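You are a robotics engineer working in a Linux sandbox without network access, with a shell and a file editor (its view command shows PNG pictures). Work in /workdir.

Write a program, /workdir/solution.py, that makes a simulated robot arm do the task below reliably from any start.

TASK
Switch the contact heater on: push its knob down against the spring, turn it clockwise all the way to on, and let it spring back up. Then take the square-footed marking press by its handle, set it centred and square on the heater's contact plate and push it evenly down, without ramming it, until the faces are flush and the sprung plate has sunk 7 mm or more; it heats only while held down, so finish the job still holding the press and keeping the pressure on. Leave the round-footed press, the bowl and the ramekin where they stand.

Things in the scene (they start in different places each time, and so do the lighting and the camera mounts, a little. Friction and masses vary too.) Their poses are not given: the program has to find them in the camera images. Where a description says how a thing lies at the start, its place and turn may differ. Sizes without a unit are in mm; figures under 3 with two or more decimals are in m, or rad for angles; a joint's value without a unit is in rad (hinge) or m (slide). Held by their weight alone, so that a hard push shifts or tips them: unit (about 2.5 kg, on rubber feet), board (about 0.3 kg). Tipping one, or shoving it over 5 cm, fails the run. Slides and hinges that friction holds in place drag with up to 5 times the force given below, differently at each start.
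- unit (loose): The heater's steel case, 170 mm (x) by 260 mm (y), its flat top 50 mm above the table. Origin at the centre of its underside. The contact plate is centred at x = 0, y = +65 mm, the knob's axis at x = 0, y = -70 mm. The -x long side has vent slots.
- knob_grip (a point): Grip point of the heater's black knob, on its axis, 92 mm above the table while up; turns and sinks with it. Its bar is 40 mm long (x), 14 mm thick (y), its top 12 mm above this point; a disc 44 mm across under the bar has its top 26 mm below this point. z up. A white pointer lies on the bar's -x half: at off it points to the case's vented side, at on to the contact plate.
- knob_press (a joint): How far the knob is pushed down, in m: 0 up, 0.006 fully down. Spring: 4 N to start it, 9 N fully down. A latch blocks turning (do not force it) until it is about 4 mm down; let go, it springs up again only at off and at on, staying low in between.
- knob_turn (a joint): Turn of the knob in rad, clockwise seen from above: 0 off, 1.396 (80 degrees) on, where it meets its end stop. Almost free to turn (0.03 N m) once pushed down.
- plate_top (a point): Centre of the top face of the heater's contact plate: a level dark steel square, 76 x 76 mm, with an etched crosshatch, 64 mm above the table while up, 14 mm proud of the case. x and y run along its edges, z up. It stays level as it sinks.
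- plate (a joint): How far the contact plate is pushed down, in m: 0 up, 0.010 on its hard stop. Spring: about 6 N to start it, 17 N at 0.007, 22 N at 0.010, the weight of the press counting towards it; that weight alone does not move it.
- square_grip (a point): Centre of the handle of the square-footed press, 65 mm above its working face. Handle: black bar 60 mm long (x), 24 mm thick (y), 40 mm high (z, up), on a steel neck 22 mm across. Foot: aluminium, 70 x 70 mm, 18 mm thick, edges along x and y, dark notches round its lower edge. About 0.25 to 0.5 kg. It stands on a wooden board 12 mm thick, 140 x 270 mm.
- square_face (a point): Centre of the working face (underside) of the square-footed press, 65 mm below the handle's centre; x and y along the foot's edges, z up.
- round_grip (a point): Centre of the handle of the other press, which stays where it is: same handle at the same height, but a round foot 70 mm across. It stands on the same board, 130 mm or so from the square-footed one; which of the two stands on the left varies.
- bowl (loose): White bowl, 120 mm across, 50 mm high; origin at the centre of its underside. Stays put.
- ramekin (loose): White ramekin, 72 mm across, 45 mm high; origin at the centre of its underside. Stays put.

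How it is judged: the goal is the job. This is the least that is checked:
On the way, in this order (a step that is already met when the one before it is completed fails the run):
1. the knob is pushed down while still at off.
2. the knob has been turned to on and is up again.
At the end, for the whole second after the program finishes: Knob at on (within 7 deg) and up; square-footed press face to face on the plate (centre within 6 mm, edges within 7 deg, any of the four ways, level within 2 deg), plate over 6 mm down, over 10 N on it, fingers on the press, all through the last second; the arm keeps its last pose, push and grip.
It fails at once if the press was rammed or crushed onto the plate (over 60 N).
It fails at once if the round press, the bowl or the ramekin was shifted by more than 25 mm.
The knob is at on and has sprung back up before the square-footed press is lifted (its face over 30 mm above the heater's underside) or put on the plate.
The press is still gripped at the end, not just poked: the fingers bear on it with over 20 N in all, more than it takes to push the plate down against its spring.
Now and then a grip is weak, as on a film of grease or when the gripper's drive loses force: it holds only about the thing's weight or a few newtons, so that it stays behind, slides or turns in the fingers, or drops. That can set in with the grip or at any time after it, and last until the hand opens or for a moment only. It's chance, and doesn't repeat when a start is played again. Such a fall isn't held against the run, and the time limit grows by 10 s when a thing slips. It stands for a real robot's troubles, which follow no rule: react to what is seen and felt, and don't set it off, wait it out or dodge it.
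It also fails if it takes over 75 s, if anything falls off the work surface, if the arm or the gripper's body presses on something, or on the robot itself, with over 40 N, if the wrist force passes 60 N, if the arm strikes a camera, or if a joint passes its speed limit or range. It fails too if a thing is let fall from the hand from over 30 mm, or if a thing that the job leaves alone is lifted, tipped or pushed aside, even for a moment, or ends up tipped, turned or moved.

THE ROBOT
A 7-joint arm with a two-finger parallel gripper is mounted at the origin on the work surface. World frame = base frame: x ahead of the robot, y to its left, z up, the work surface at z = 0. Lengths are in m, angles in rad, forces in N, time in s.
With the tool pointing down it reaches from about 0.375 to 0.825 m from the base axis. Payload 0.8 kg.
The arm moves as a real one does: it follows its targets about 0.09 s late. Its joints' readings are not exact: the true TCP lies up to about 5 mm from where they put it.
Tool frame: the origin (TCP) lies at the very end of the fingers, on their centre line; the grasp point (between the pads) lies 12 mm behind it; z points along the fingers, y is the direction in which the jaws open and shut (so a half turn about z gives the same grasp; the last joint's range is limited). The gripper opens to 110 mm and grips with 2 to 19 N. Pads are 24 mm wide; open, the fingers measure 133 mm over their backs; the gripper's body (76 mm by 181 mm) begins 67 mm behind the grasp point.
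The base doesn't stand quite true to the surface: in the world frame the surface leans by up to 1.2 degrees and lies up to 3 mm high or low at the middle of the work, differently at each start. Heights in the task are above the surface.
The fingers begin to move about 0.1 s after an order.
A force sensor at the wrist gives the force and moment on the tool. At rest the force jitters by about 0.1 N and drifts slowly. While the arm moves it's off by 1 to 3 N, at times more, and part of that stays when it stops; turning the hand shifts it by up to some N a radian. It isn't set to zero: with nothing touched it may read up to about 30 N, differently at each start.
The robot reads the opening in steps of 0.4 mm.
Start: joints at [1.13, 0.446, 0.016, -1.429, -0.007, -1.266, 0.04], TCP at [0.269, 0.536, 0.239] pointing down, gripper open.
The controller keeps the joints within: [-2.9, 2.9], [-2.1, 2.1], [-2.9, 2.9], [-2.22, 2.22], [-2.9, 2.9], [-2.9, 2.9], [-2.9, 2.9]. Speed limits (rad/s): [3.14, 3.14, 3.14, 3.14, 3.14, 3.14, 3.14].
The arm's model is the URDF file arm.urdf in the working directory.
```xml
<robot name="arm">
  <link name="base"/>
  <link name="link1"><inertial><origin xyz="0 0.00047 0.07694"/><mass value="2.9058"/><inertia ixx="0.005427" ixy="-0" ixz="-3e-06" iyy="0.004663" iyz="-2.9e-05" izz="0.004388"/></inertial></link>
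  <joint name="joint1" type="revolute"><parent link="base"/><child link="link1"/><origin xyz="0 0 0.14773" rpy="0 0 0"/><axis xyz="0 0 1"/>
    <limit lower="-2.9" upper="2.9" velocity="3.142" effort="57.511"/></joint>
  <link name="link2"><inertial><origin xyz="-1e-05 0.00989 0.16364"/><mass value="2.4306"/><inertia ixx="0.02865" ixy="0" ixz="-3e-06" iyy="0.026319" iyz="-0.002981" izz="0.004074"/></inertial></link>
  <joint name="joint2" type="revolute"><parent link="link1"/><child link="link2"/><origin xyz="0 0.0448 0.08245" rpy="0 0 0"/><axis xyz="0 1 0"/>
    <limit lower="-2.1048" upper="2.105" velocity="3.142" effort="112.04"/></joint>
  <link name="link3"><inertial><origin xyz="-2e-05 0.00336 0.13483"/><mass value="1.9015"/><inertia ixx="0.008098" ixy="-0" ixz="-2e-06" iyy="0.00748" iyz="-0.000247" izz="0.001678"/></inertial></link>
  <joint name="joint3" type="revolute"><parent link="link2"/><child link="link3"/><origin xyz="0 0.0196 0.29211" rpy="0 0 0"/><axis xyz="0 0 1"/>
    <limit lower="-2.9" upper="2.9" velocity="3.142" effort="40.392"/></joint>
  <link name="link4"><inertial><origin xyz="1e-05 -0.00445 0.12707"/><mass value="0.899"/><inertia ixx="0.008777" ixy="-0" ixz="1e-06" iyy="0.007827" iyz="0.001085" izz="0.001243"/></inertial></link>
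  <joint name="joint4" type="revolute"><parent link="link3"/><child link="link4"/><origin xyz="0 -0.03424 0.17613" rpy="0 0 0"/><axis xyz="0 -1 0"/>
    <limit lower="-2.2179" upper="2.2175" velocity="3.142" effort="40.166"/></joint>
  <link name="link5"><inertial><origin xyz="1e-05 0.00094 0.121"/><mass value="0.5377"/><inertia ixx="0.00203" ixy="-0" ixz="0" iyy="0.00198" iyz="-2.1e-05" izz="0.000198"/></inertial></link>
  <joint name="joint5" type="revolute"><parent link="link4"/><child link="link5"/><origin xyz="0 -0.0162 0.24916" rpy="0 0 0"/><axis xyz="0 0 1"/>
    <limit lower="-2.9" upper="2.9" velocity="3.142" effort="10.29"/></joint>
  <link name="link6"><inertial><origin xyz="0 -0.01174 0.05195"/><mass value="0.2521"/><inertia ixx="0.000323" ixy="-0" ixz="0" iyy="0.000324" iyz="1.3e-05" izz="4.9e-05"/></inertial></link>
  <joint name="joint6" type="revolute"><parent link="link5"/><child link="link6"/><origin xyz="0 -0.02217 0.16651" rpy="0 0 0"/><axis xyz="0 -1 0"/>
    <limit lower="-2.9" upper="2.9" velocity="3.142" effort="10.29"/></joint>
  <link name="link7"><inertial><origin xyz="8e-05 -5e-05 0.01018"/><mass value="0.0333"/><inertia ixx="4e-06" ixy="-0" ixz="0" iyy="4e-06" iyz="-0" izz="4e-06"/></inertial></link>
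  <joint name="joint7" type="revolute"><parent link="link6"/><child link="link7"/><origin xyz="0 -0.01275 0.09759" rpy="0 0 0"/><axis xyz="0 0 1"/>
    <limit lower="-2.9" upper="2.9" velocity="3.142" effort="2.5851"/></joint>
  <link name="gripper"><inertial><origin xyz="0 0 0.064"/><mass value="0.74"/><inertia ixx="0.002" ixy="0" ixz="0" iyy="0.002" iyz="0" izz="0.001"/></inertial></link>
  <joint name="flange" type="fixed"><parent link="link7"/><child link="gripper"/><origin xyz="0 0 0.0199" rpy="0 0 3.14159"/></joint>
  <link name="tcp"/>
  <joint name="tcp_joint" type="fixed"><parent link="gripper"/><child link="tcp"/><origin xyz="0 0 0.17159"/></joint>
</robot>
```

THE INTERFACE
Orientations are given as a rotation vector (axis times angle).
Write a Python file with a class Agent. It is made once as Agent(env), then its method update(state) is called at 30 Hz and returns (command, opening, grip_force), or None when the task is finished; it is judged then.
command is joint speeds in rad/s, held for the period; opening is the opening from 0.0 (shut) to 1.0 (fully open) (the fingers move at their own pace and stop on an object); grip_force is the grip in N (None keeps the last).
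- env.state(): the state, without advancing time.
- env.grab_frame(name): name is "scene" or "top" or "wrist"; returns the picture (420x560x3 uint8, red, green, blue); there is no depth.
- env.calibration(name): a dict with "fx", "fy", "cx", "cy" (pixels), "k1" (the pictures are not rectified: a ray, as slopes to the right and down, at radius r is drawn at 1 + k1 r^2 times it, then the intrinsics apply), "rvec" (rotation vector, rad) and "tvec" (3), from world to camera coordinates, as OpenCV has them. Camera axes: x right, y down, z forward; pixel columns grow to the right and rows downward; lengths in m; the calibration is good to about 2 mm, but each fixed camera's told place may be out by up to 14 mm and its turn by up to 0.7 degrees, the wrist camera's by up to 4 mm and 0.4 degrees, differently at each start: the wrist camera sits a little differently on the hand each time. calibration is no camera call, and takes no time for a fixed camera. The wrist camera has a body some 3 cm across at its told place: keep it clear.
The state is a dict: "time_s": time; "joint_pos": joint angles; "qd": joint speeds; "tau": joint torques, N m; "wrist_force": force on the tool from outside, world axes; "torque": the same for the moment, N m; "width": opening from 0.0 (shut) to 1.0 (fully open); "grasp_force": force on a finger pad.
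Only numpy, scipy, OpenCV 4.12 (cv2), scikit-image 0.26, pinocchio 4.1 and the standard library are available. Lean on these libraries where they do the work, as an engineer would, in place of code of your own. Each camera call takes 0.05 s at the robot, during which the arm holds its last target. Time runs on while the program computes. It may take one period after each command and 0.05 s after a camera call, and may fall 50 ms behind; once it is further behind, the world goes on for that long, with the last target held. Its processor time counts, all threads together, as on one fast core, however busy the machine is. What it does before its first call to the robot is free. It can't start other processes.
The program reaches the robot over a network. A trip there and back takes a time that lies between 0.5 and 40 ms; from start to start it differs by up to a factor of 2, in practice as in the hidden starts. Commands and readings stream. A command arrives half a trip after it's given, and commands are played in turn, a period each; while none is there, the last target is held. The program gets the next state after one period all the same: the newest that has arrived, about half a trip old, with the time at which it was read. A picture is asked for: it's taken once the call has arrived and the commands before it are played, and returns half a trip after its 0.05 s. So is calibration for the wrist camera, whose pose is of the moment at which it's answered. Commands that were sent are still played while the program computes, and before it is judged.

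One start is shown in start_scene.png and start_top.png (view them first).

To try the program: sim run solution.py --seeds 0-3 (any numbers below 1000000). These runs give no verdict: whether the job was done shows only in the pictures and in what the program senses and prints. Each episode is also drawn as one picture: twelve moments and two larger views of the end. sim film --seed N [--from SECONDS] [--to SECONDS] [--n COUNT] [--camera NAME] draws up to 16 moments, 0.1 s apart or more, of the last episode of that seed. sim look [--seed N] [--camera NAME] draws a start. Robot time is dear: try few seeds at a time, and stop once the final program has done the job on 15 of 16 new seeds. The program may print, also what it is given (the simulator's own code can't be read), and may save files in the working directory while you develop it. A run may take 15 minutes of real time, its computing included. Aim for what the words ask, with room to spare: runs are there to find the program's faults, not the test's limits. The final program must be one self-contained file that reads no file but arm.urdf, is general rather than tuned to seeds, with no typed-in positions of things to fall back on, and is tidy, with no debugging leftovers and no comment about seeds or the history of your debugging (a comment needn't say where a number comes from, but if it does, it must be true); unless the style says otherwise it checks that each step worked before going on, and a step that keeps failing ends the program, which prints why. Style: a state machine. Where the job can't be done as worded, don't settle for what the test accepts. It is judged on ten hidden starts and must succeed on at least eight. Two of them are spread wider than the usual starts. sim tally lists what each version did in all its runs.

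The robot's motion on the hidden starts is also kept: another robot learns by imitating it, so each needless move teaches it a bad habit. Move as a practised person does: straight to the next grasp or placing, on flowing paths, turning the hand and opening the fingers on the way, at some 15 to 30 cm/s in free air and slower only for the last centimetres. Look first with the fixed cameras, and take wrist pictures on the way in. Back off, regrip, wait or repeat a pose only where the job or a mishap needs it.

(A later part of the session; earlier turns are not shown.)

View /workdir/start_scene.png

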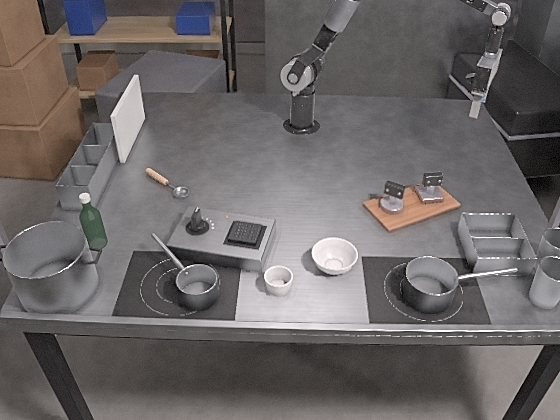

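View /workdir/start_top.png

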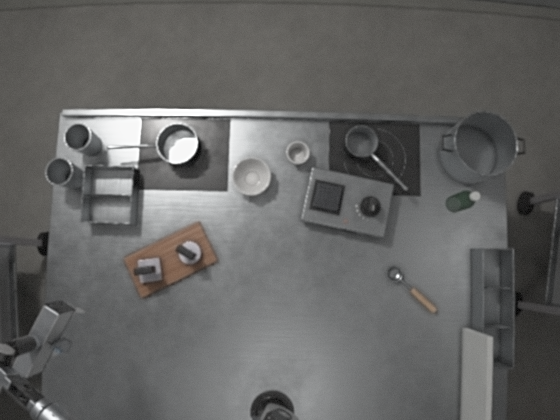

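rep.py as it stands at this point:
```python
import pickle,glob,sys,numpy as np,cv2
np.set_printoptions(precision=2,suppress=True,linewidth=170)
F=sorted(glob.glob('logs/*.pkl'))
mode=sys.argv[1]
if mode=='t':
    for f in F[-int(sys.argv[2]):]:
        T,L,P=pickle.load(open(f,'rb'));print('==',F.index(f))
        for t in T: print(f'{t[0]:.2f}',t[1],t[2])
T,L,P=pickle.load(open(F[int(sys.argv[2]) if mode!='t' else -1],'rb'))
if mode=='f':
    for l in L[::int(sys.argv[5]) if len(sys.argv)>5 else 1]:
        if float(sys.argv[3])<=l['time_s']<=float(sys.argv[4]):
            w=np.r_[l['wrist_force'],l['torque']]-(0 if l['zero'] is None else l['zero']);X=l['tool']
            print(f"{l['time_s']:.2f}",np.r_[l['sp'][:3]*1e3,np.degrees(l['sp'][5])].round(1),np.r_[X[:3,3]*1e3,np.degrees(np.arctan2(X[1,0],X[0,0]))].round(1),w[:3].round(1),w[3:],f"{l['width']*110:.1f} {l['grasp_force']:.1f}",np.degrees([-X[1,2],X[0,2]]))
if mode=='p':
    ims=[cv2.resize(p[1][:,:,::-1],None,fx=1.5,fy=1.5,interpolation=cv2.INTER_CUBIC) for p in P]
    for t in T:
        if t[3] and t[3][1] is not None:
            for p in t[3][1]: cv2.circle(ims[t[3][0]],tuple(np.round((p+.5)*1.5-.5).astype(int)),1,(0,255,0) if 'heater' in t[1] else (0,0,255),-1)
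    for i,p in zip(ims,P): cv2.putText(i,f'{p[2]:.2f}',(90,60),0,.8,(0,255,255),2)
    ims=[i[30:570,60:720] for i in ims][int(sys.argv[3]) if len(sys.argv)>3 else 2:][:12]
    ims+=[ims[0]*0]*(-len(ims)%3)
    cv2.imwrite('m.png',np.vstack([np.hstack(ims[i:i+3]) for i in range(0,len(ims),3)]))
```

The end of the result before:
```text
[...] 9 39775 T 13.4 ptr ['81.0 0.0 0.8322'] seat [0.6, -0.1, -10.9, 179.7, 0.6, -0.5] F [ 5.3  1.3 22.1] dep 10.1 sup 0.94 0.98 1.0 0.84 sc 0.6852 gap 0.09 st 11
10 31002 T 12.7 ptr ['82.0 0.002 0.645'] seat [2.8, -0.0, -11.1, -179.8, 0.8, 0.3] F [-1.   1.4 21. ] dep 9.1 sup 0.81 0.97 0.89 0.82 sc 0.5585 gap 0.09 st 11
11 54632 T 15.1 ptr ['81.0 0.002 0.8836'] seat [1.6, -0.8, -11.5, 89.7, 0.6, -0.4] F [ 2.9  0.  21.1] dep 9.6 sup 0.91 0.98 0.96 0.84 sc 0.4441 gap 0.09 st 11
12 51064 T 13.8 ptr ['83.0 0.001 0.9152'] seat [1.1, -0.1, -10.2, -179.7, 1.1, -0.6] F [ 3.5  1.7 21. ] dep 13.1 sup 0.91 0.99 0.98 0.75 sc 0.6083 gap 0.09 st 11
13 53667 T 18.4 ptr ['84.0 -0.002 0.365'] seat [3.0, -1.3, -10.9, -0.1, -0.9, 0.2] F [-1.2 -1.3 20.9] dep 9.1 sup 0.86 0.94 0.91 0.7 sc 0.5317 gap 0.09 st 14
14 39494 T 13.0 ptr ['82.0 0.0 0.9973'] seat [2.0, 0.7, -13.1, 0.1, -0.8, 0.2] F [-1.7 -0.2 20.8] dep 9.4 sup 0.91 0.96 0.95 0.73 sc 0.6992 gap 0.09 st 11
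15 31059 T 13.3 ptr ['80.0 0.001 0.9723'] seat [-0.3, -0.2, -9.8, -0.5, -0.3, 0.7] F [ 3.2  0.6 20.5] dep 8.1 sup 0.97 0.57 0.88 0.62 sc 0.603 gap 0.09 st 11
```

```bash
cd /workdir; python rep.py t 8 | awk '/^== (10|13|15)/{p=1;print;next} /^==/{p=0} p' | grep -v score;  python rep.py f 13 14.2 16.2 2; echo; python rep.py f 12 12 14 2; python rep.py p 15
```

View /workdir/m.png

```text
== 10
0.00 SURVEY 
0.00   mount [3.4, 2.2, 2.5, 0.2, 0.0, -0.0] sup 0.81 n 64
0.00   coarse heater [0.64 0.33 0.3 ]
0.00   coarse press [0.67 0.58 0.59 0.69]
0.00 REACH_KNOB 
2.70   heater [461.9, -104.5, -0.9, -6.5, -0.0, 0.1] sup 0.99 n 137
3.22   heater [461.6, -104.5, -2.1, -6.4, 0.0, 0.2] sup 0.97 n 102
3.91 GRIP_KNOB 
4.24 PUSH_KNOB 
4.78 TURN_KNOB 
6.41 RELEASE_KNOB 
7.04   heater [460.6, -105.2, -0.8, -6.9, 0.0, 0.2] sup 1.00 n 65
7.04   pointer 82.0 0.002 0.645
7.04 REACH_PRESS 
8.36   press [453.5, 139.2, 11.6, 148.2, -0.0, 0.0] sup 1.00 n 42
8.84   press [454.1, 138.5, 11.8, 148.0, -0.0, -0.0] sup 0.89 n 56
9.56 GRIP_PRESS 
9.89   seat [-35.8, 176.1, -52.3, 154.9, 0.1, 0.2] sup 0.00 n 0
9.89 CARRY 
10.22   held [0.3, 0.2, -51.5, 180.0, -0.0, 0.0] sup 0.88 n 73
10.88   held [0.3, -0.1, -51.7, -179.5, -0.1, -0.0] sup 0.82 n 73
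10.88   heater [462.6, -104.9, -0.8, -6.5, 0.1, 0.4] sup 1.00 n 112
11.19   held [-0.3, -0.1, -53.6, -179.5, -0.1, -0.0] sup 0.84 n 73
11.19   heater [462.3, -104.5, -1.1, -6.5, 0.2, 0.4] sup 1.00 n 88
11.57 PUSH_PRESS 
12.51 CHECK_SEAT 
12.51   held [-0.1, 0.2, -52.6, -179.4, -0.2, -0.0] sup 0.89 n 73
12.51   heater [462.1, -104.1, -0.9, -6.5, 0.2, 0.5] sup 1.00 n 91
12.51   seat [2.8, -0.0, -11.1, -179.8, 0.8, 0.3] sup 0.00 n 0
== 13
0.00 SURVEY 
0.00   mount [0.4, 2.9, 0.2, 0.0, 0.0, 0.0] sup 0.86 n 64
0.00   coarse heater [0.69 0.4  0.36]
0.00   coarse press [0.67 0.61 0.59 0.69]
0.00 REACH_KNOB 
3.27   heater [480.8, -256.2, 1.9, 10.0, 0.1, -0.1] sup 0.99 n 136
3.76   heater [479.3, -253.0, 2.8, 10.2, 0.2, -0.1] sup 0.97 n 103
4.47 GRIP_KNOB 
4.81 PUSH_KNOB 
5.38 TURN_KNOB 
6.94 RELEASE_KNOB 
7.58   heater [478.0, -253.8, 3.1, 10.3, 0.3, -0.2] sup 0.94 n 65
7.58   pointer 84.0 -0.002 0.365
7.58 REACH_PRESS 
9.66   press [446.1, 203.4, 7.2, 24.1, -0.0, 0.0] sup 1.00 n 41
10.14   press [448.2, 201.0, 8.6, 23.4, -0.0, 0.0] sup 0.91 n 55
10.86 GRIP_PRESS 
11.19   seat [51.9, 387.8, -56.3, 13.2, -0.4, 0.2] sup 0.00 n 0
11.19 CARRY 
11.53   held [0.5, -0.4, -52.0, 0.2, -0.1, 0.1] sup 0.96 n 73
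13.14   held [1.1, -0.3, -50.1, 0.4, -0.1, 0.1] sup 0.77 n 73
13.14   heater [481.0, -253.6, 4.5, 10.3, 0.3, -0.3] sup 0.99 n 101
13.62   held [-1.3, -1.0, -57.4, 0.5, -0.1, 0.1] sup 0.70 n 73
13.62   heater [480.4, -252.7, 3.3, 10.4, 0.4, -0.3] sup 1.00 n 86
14.01 PUSH_PRESS 
15.14 CHECK_SEAT 
15.14   held [0.6, -0.2, -50.9, 0.5, 0.0, 0.1] sup 0.90 n 73
15.14   heater [480.1, -252.3, 3.7, 10.4, 0.4, -0.4] sup 0.98 n 92
15.14   seat [3.8, -1.1, -11.3, -0.0, -0.9, -0.0] sup 0.00 n 0
16.17   seat [3.8, -1.2, -11.5, -0.0, -0.9, -0.1] sup 0.00 n 0
16.17 CARRY 
16.47   held [0.2, -0.5, -51.9, 0.6, 0.1, 0.1] sup 0.86 n 73
16.55   held [-0.2, -0.6, -52.6, 0.5, 0.2, 0.1] sup 0.85 n 73
16.55   heater [480.2, -252.6, 4.0, 10.4, 0.4, -0.4] sup 0.96 n 85
16.80   held [-0.7, -0.7, -54.4, 0.4, 0.2, 0.1] sup 0.82 n 73
16.80   heater [480.1, -252.7, 3.7, 10.4, 0.5, -0.5] sup 0.99 n 86
17.18 PUSH_PRESS 
18.22 CHECK_SEAT 
18.22   held [0.5, -0.3, -50.6, 0.4, 0.2, 0.1] sup 0.86 n 73
18.22   heater [480.0, -252.4, 3.8, 10.4, 0.5, -0.5] sup 0.99 n 92
18.22   seat [3.0, -1.3, -10.9, -0.1, -0.9, 0.2] sup 0.00 n 0
== 15
0.00 SURVEY 
0.00   mount [-2.7, 2.6, 2.3, 0.1, -0.0, -0.0] sup 0.97 n 64
0.00   coarse heater [0.7  0.34 0.31]
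0.00   coarse press [0.69 0.62 0.59 0.69]
0.00 REACH_KNOB 
1.37   heater [490.0, 300.7, -11.7, -16.4, 0.0, -0.1] sup 0.57 n 141
1.68   heater [487.8, 303.2, -9.7, -15.6, -0.1, -0.1] sup 0.58 n 117
2.01   heater [487.3, 304.3, -6.1, -15.5, -0.1, -0.1] sup 1.00 n 116
2.36   heater [487.7, 304.2, -6.4, -15.5, -0.1, -0.2] sup 1.00 n 115
3.04 GRIP_KNOB 
3.38 PUSH_KNOB 
3.88 TURN_KNOB 
5.44 RELEASE_KNOB 
6.08   heater [486.7, 304.2, -3.1, -15.4, -0.1, -0.3] sup 1.00 n 65
6.08   pointer 80.0 0.001 0.9723
6.08 REACH_PRESS 
7.42   press [448.5, -40.3, 14.4, 9.7, -0.0, -0.0] sup 0.88 n 56
7.94   press [445.3, -38.1, 3.8, 8.5, 0.0, -0.0] sup 1.00 n 58
8.62 GRIP_PRESS 
8.96   seat [50.8, -406.1, -58.9, 23.9, -0.0, 0.3] sup 0.00 n 0
8.96 CARRY 
9.29   held [-0.4, -0.2, -53.6, 0.1, 0.1, 0.0] sup 0.76 n 74
10.74   held [-0.5, -0.6, -50.8, 0.1, 0.1, 0.0] sup 0.62 n 73
10.74   heater [487.7, 307.3, -9.6, -15.6, -0.0, -0.3] sup 0.80 n 86
11.39   held [1.0, 0.0, -46.8, 0.1, 0.0, 0.0] sup 0.74 n 74
11.39   heater [489.0, 303.3, -4.6, -15.4, -0.0, -0.4] sup 0.99 n 90
11.78 PUSH_PRESS 
13.14 CHECK_SEAT 
13.14   held [0.0, -0.7, -51.2, -0.2, -0.0, 0.0] sup 0.74 n 73
13.14   heater [488.9, 303.6, -4.1, -15.3, -0.0, -0.6] sup 0.99 n 95
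13.14   seat [-0.3, -0.2, -9.8, -0.5, -0.3, 0.7] sup 0.00 n 0
14.24 [ 470.1 -187.1  118.9    9.9] [ 470.5 -187.3  122.4    9.9] [-0.6  0.1  0.2] [-0.01  0.04 -0.  ] 23.8 19.0 [0.02 0.05]
14.31 [ 470.  -187.   117.     9.9] [ 470.6 -187.4  120.8    9.9] [-0.4  0.3  0.3] [-0.02  0.04 -0.  ] 23.8 19.0 [0.04 0.08]
14.38 [ 470.  -187.   115.1    9.9] [ 470.7 -187.5  119.1    9.9] [-0.1  0.1  0.2] [-0.02  0.03 -0.  ] 23.8 19.0 [0.05 0.1 ]
14.44 [ 469.9 -186.9  113.3    9.9] [ 470.6 -187.4  117.2    9.9] [-0.2  0.1  0.5] [-0.01  0.04  0.  ] 23.8 19.0 [0.04 0.1 ]
14.51 [ 469.8 -186.9  111.4    9.9] [ 470.7 -187.5  115.8    9.9] [-1.2  1.   6.5] [-0.03  0.32 -0.02] 23.8 19.0 [0.07 0.11]
14.57 [ 469.5 -186.7  109.5    9.9] [ 471.5 -187.9  115.     9.9] [-1.   0.8  8.7] [-0.01  0.44 -0.03] 23.8 19.0 [0.13 0.23]
14.64 [ 469.2 -186.5  107.7    9.9] [ 471.5 -188.   113.6    9.9] [-1.3  0.9 11.1] [ 0.08  0.54 -0.02] 23.8 19.0 [0.17 0.27]
14.71 [ 468.8 -186.2  105.9    9.9] [ 471.5 -187.9  112.1    9.9] [-1.5  0.7 13.2] [ 0.14  0.57 -0.01] 23.8 19.0 [0.21 0.28]
14.78 [ 468.4 -186.   104.4    9.9] [ 471.5 -187.9  110.8    9.9] [-1.9  1.  15.2] [ 0.22  0.62 -0.01] 23.8 19.0 [0.25 0.31]
14.84 [ 468.1 -185.7  103.1    9.9] [ 471.5 -188.   109.6    9.9] [-2.5  1.  17.1] [0.26 0.64 0.01] 23.8 19.0 [0.28 0.34]
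14.91 [ 467.7 -185.5  102.1    9.9] [ 471.5 -187.9  108.7    9.9] [-2.3  1.1 18.5] [0.29 0.69 0.02] 23.8 19.0 [0.3  0.39]
14.97 [ 467.3 -185.2  101.5    9.9] [ 471.5 -187.9  107.9    9.9] [-2.2  1.1 19.5] [0.28 0.67 0.01] 23.8 19.0 [0.33 0.45]
15.04 [ 466.8 -185.   101.1    9.9] [ 471.6 -187.9  107.4    9.9] [-2.1  0.9 20.1] [0.25 0.59 0.04] 23.8 19.0 [0.35 0.49]
15.11 [ 466.4 -184.7  101.     9.9] [ 471.5 -187.9  107.1    9.9] [-2.   0.7 20.8] [0.23 0.57 0.03] 23.8 19.0 [0.37 0.53]
15.23 [ 466.4 -184.7  101.     9.9] [ 471.5 -187.9  106.7    9.9] [-1.3  0.  21.3] [0.17 0.45 0.03] 23.8 19.0 [0.39 0.58]
15.30 [ 466.4 -184.7  101.     9.9] [ 471.5 -187.9  106.7    9.9] [-1.3  0.1 21.3] [0.17 0.47 0.04] 23.8 19.0 [0.39 0.58]
15.37 [ 466.4 -184.7  102.7    9.9] [ 471.5 -188.   106.6    9.9] [-1.4  0.2 21.4] [0.18 0.47 0.04] 23.8 19.0 [0.39 0.57]
15.43 [ 466.4 -184.7  104.3    9.9] [ 471.5 -188.   106.6    9.9] [-0.9 -0.1 21.2] [0.12 0.36 0.03] 23.8 19.0 [0.38 0.56]
15.50 [ 466.4 -184.7  106.     9.9] [ 471.5 -187.9  106.7    9.9] [ 2.1 -1.4 20.6] [-0.17 -0.29  0.03] 23.8 19.0 [0.37 0.53]
15.57 [ 466.4 -184.7  107.7    9.9] [ 471.1 -187.7  107.5    9.9] [ 2.8 -1.4 19.5] [-0.28 -0.5  -0.01] 23.8 19.0 [0.34 0.46]
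15.63 [ 466.6 -184.8  109.3    9.9] [ 470.6 -187.4  108.5    9.9] [ 2.7 -1.5 18.1] [-0.37 -0.58  0.01] 23.8 19.0 [0.28 0.36]
15.70 [ 467.  -185.   111.     9.9] [ 470.1 -187.1  109.6    9.9] [ 2.4 -1.3 16. ] [-0.42 -0.62  0.  ] 23.8 19.0 [0.23 0.27]
15.77 [ 467.4 -185.2  112.7    9.9] [ 469.8 -186.9  110.7    9.9] [ 1.9 -1.1 14.7] [-0.45 -0.67 -0.  ] 23.8 19.0 [0.2  0.18]
15.83 [ 467.9 -185.5  114.3    9.9] [ 469.5 -186.8  111.7    9.9] [ 1.8 -0.8 13.1] [-0.47 -0.69  0.02] 23.8 19.0 [0.17 0.1 ]
15.90 [ 468.6 -185.9  116.     9.9] [ 469.3 -186.7  112.7    9.9] [ 1.8 -1.  11.1] [-0.43 -0.64  0.01] 23.8 19.0 [0.16 0.03]
15.97 [ 469.3 -186.2  117.7    9.9] [ 469.1 -186.6  113.7    9.9] [ 1.3 -0.7  9.5] [-0.4  -0.6   0.02] 23.8 19.0 [ 0.14 -0.04]
16.03 [ 470.  -186.6  119.3    9.9] [ 469.  -186.6  114.6    9.9] [ 0.9 -0.6  8.1] [-0.35 -0.57  0.02] 23.8 19.0 [ 0.13 -0.11]
16.10 [ 470.8 -187.   120.9    9.9] [ 468.7 -186.5  115.8    9.9] [0.8 0.1 6.4] [-0.28 -0.47  0.01] 23.8 19.0 [ 0.1  -0.21]
16.17 [ 471.2 -187.2  121.7    9.9] [ 468.  -186.1  116.7    9.9] [-0.5  0.6  0.6] [-0.01  0.    0.  ] 23.8 19.0 [ 0.03 -0.38]

12.04 [406.4 274.8 119.7  11.3] [407.7 275.7 132.1  11.4] [0.8 0.5 0.4] [ 0.05 -0.04 -0.  ] 23.8 19.0 [-0.15  0.26]
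12.11 [406.4 274.8 115.9  11.3] [407.2 275.1 124.8  11.3] [0.2 0.9 0.3] [ 0.04 -0.03  0.01] 23.8 19.0 [-0.07  0.13]
12.18 [406.4 274.8 114.   11.3] [406.6 274.6 118.8  11.3] [-0.2  0.7  0.1] [ 0.02 -0.03 -0.  ] 23.8 19.0 [0.02 0.  ]
12.24 [406.4 274.8 112.1  11.3] [406.4 274.5 115.3  11.3] [-0.1  0.1  0.1] [ 0.03 -0.02  0.01] 23.8 19.0 [ 0.04 -0.04]
12.31 [406.3 274.7 110.2  11.3] [407.  274.8 114.3  11.3] [-0.8 -0.   7.8] [-0.16  0.17  0.  ] 23.8 19.0 [-0.    0.07]
12.38 [406.  274.6 108.4  11.3] [407.9 275.4 113.5  11.3] [-0.8 -0.4  9. ] [-0.22  0.17 -0.  ] 23.8 19.0 [-0.1   0.22]
12.44 [405.5 274.4 106.5  11.3] [408.6 275.8 112.4  11.3] [-0.8 -0.5 10.7] [-0.26  0.16  0.01] 23.8 19.0 [-0.16  0.33]
12.51 [404.9 274.1 104.6  11.3] [408.8 275.9 111.2  11.3] [-0.7 -0.4 11.6] [-0.27  0.08  0.  ] 23.8 19.0 [-0.2   0.41]
12.57 [404.2 273.8 102.8  11.3] [409.  275.9 109.8  11.3] [ 0.1 -0.2 11.6] [-0.2  -0.07  0.01] 23.8 19.0 [-0.25  0.51]
12.64 [403.5 273.5 100.9  11.3] [408.8 275.9 108.2  11.3] [ 0.5  0.1 11.8] [-0.16 -0.16  0.01] 23.8 19.0 [-0.28  0.58]
12.71 [402.8 273.1  99.3  11.3] [408.7 275.8 106.6  11.3] [ 1.2  0.4 12.9] [-0.12 -0.23 -0.01] 23.8 19.0 [-0.3   0.65]
12.78 [402.1 272.8  98.1  11.3] [408.7 275.9 105.4  11.3] [ 1.6  0.6 15.1] [-0.14 -0.26 -0.03] 23.8 19.0 [-0.33  0.73]
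12.84 [401.5 272.5  97.1  11.3] [408.6 275.9 104.5  11.3] [ 2.   0.6 16.5] [-0.13 -0.24 -0.02] 23.8 19.0 [-0.35  0.8 ]
12.91 [400.8 272.2  96.2  11.3] [408.6 275.8 103.8  11.3] [ 2.4  0.9 17.1] [-0.12 -0.29 -0.  ] 23.8 19.0 [-0.36  0.86]
12.97 [400.1 271.8  95.5  11.3] [408.5 275.8 103.4  11.3] [ 2.9  0.9 18. ] [-0.08 -0.36  0.  ] 23.8 19.0 [-0.36  0.9 ]
13.04 [399.4 271.5  94.8  11.3] [408.3 275.8 102.9  11.3] [ 3.1  1.  18.5] [-0.04 -0.38  0.  ] 23.8 19.0 [-0.36  0.93]
13.11 [398.8 271.2  94.2  11.3] [408.1 275.8 102.5  11.3] [ 3.3  1.1 19.3] [-0.01 -0.42  0.01] 23.8 19.0 [-0.34  0.92]
13.18 [398.3 270.9  93.7  11.3] [407.8 275.7 102.1  11.3] [ 3.3  1.2 19.9] [ 0.04 -0.44  0.  ] 23.8 19.0 [-0.32  0.9 ]
13.24 [397.9 270.7  93.4  11.3] [407.5 275.6 101.8  11.3] [ 3.5  1.2 20.3] [ 0.07 -0.47  0.01] 23.8 19.0 [-0.31  0.87]
13.31 [397.5 270.5  93.4  11.3] [407.3 275.5 101.6  11.3] [ 3.6  1.5 20.8] [ 0.11 -0.5   0.  ] 23.8 19.0 [-0.29  0.85]
13.38 [397.2 270.2  93.4  11.3] [407.2 275.5 101.5  11.3] [ 3.5  1.4 20.8] [ 0.1  -0.52  0.02] 23.8 19.0 [-0.28  0.83]
13.44 [396.9 270.1  93.3  11.3] [407.1 275.5 101.5  11.3] [ 3.6  1.3 20.9] [ 0.1  -0.52  0.01] 23.8 19.0 [-0.28  0.84]
13.51 [396.6 269.9  93.3  11.3] [406.9 275.4 101.5  11.3] [ 3.7  1.2 20.8] [ 0.16 -0.53  0.  ] 23.8 19.0 [-0.27  0.8 ]
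13.57 [396.5 269.8  93.3  11.3] [406.6 275.3 101.5  11.3] [ 3.5  1.5 21. ] [ 0.19 -0.57  0.01] 23.8 19.0 [-0.24  0.75]
13.70 [396.5 269.8  93.3  11.3] [406.3 275.2 101.5  11.3] [ 3.4  1.6 20.9] [ 0.21 -0.6  -0.  ] 23.8 19.0 [-0.22  0.7 ]
13.77 [396.5 269.8  93.3  11.3] [406.3 275.2 101.5  11.3] [ 3.5  1.7 21. ] [ 0.22 -0.6   0.  ] 23.8 19.0 [-0.22  0.7 ]
```

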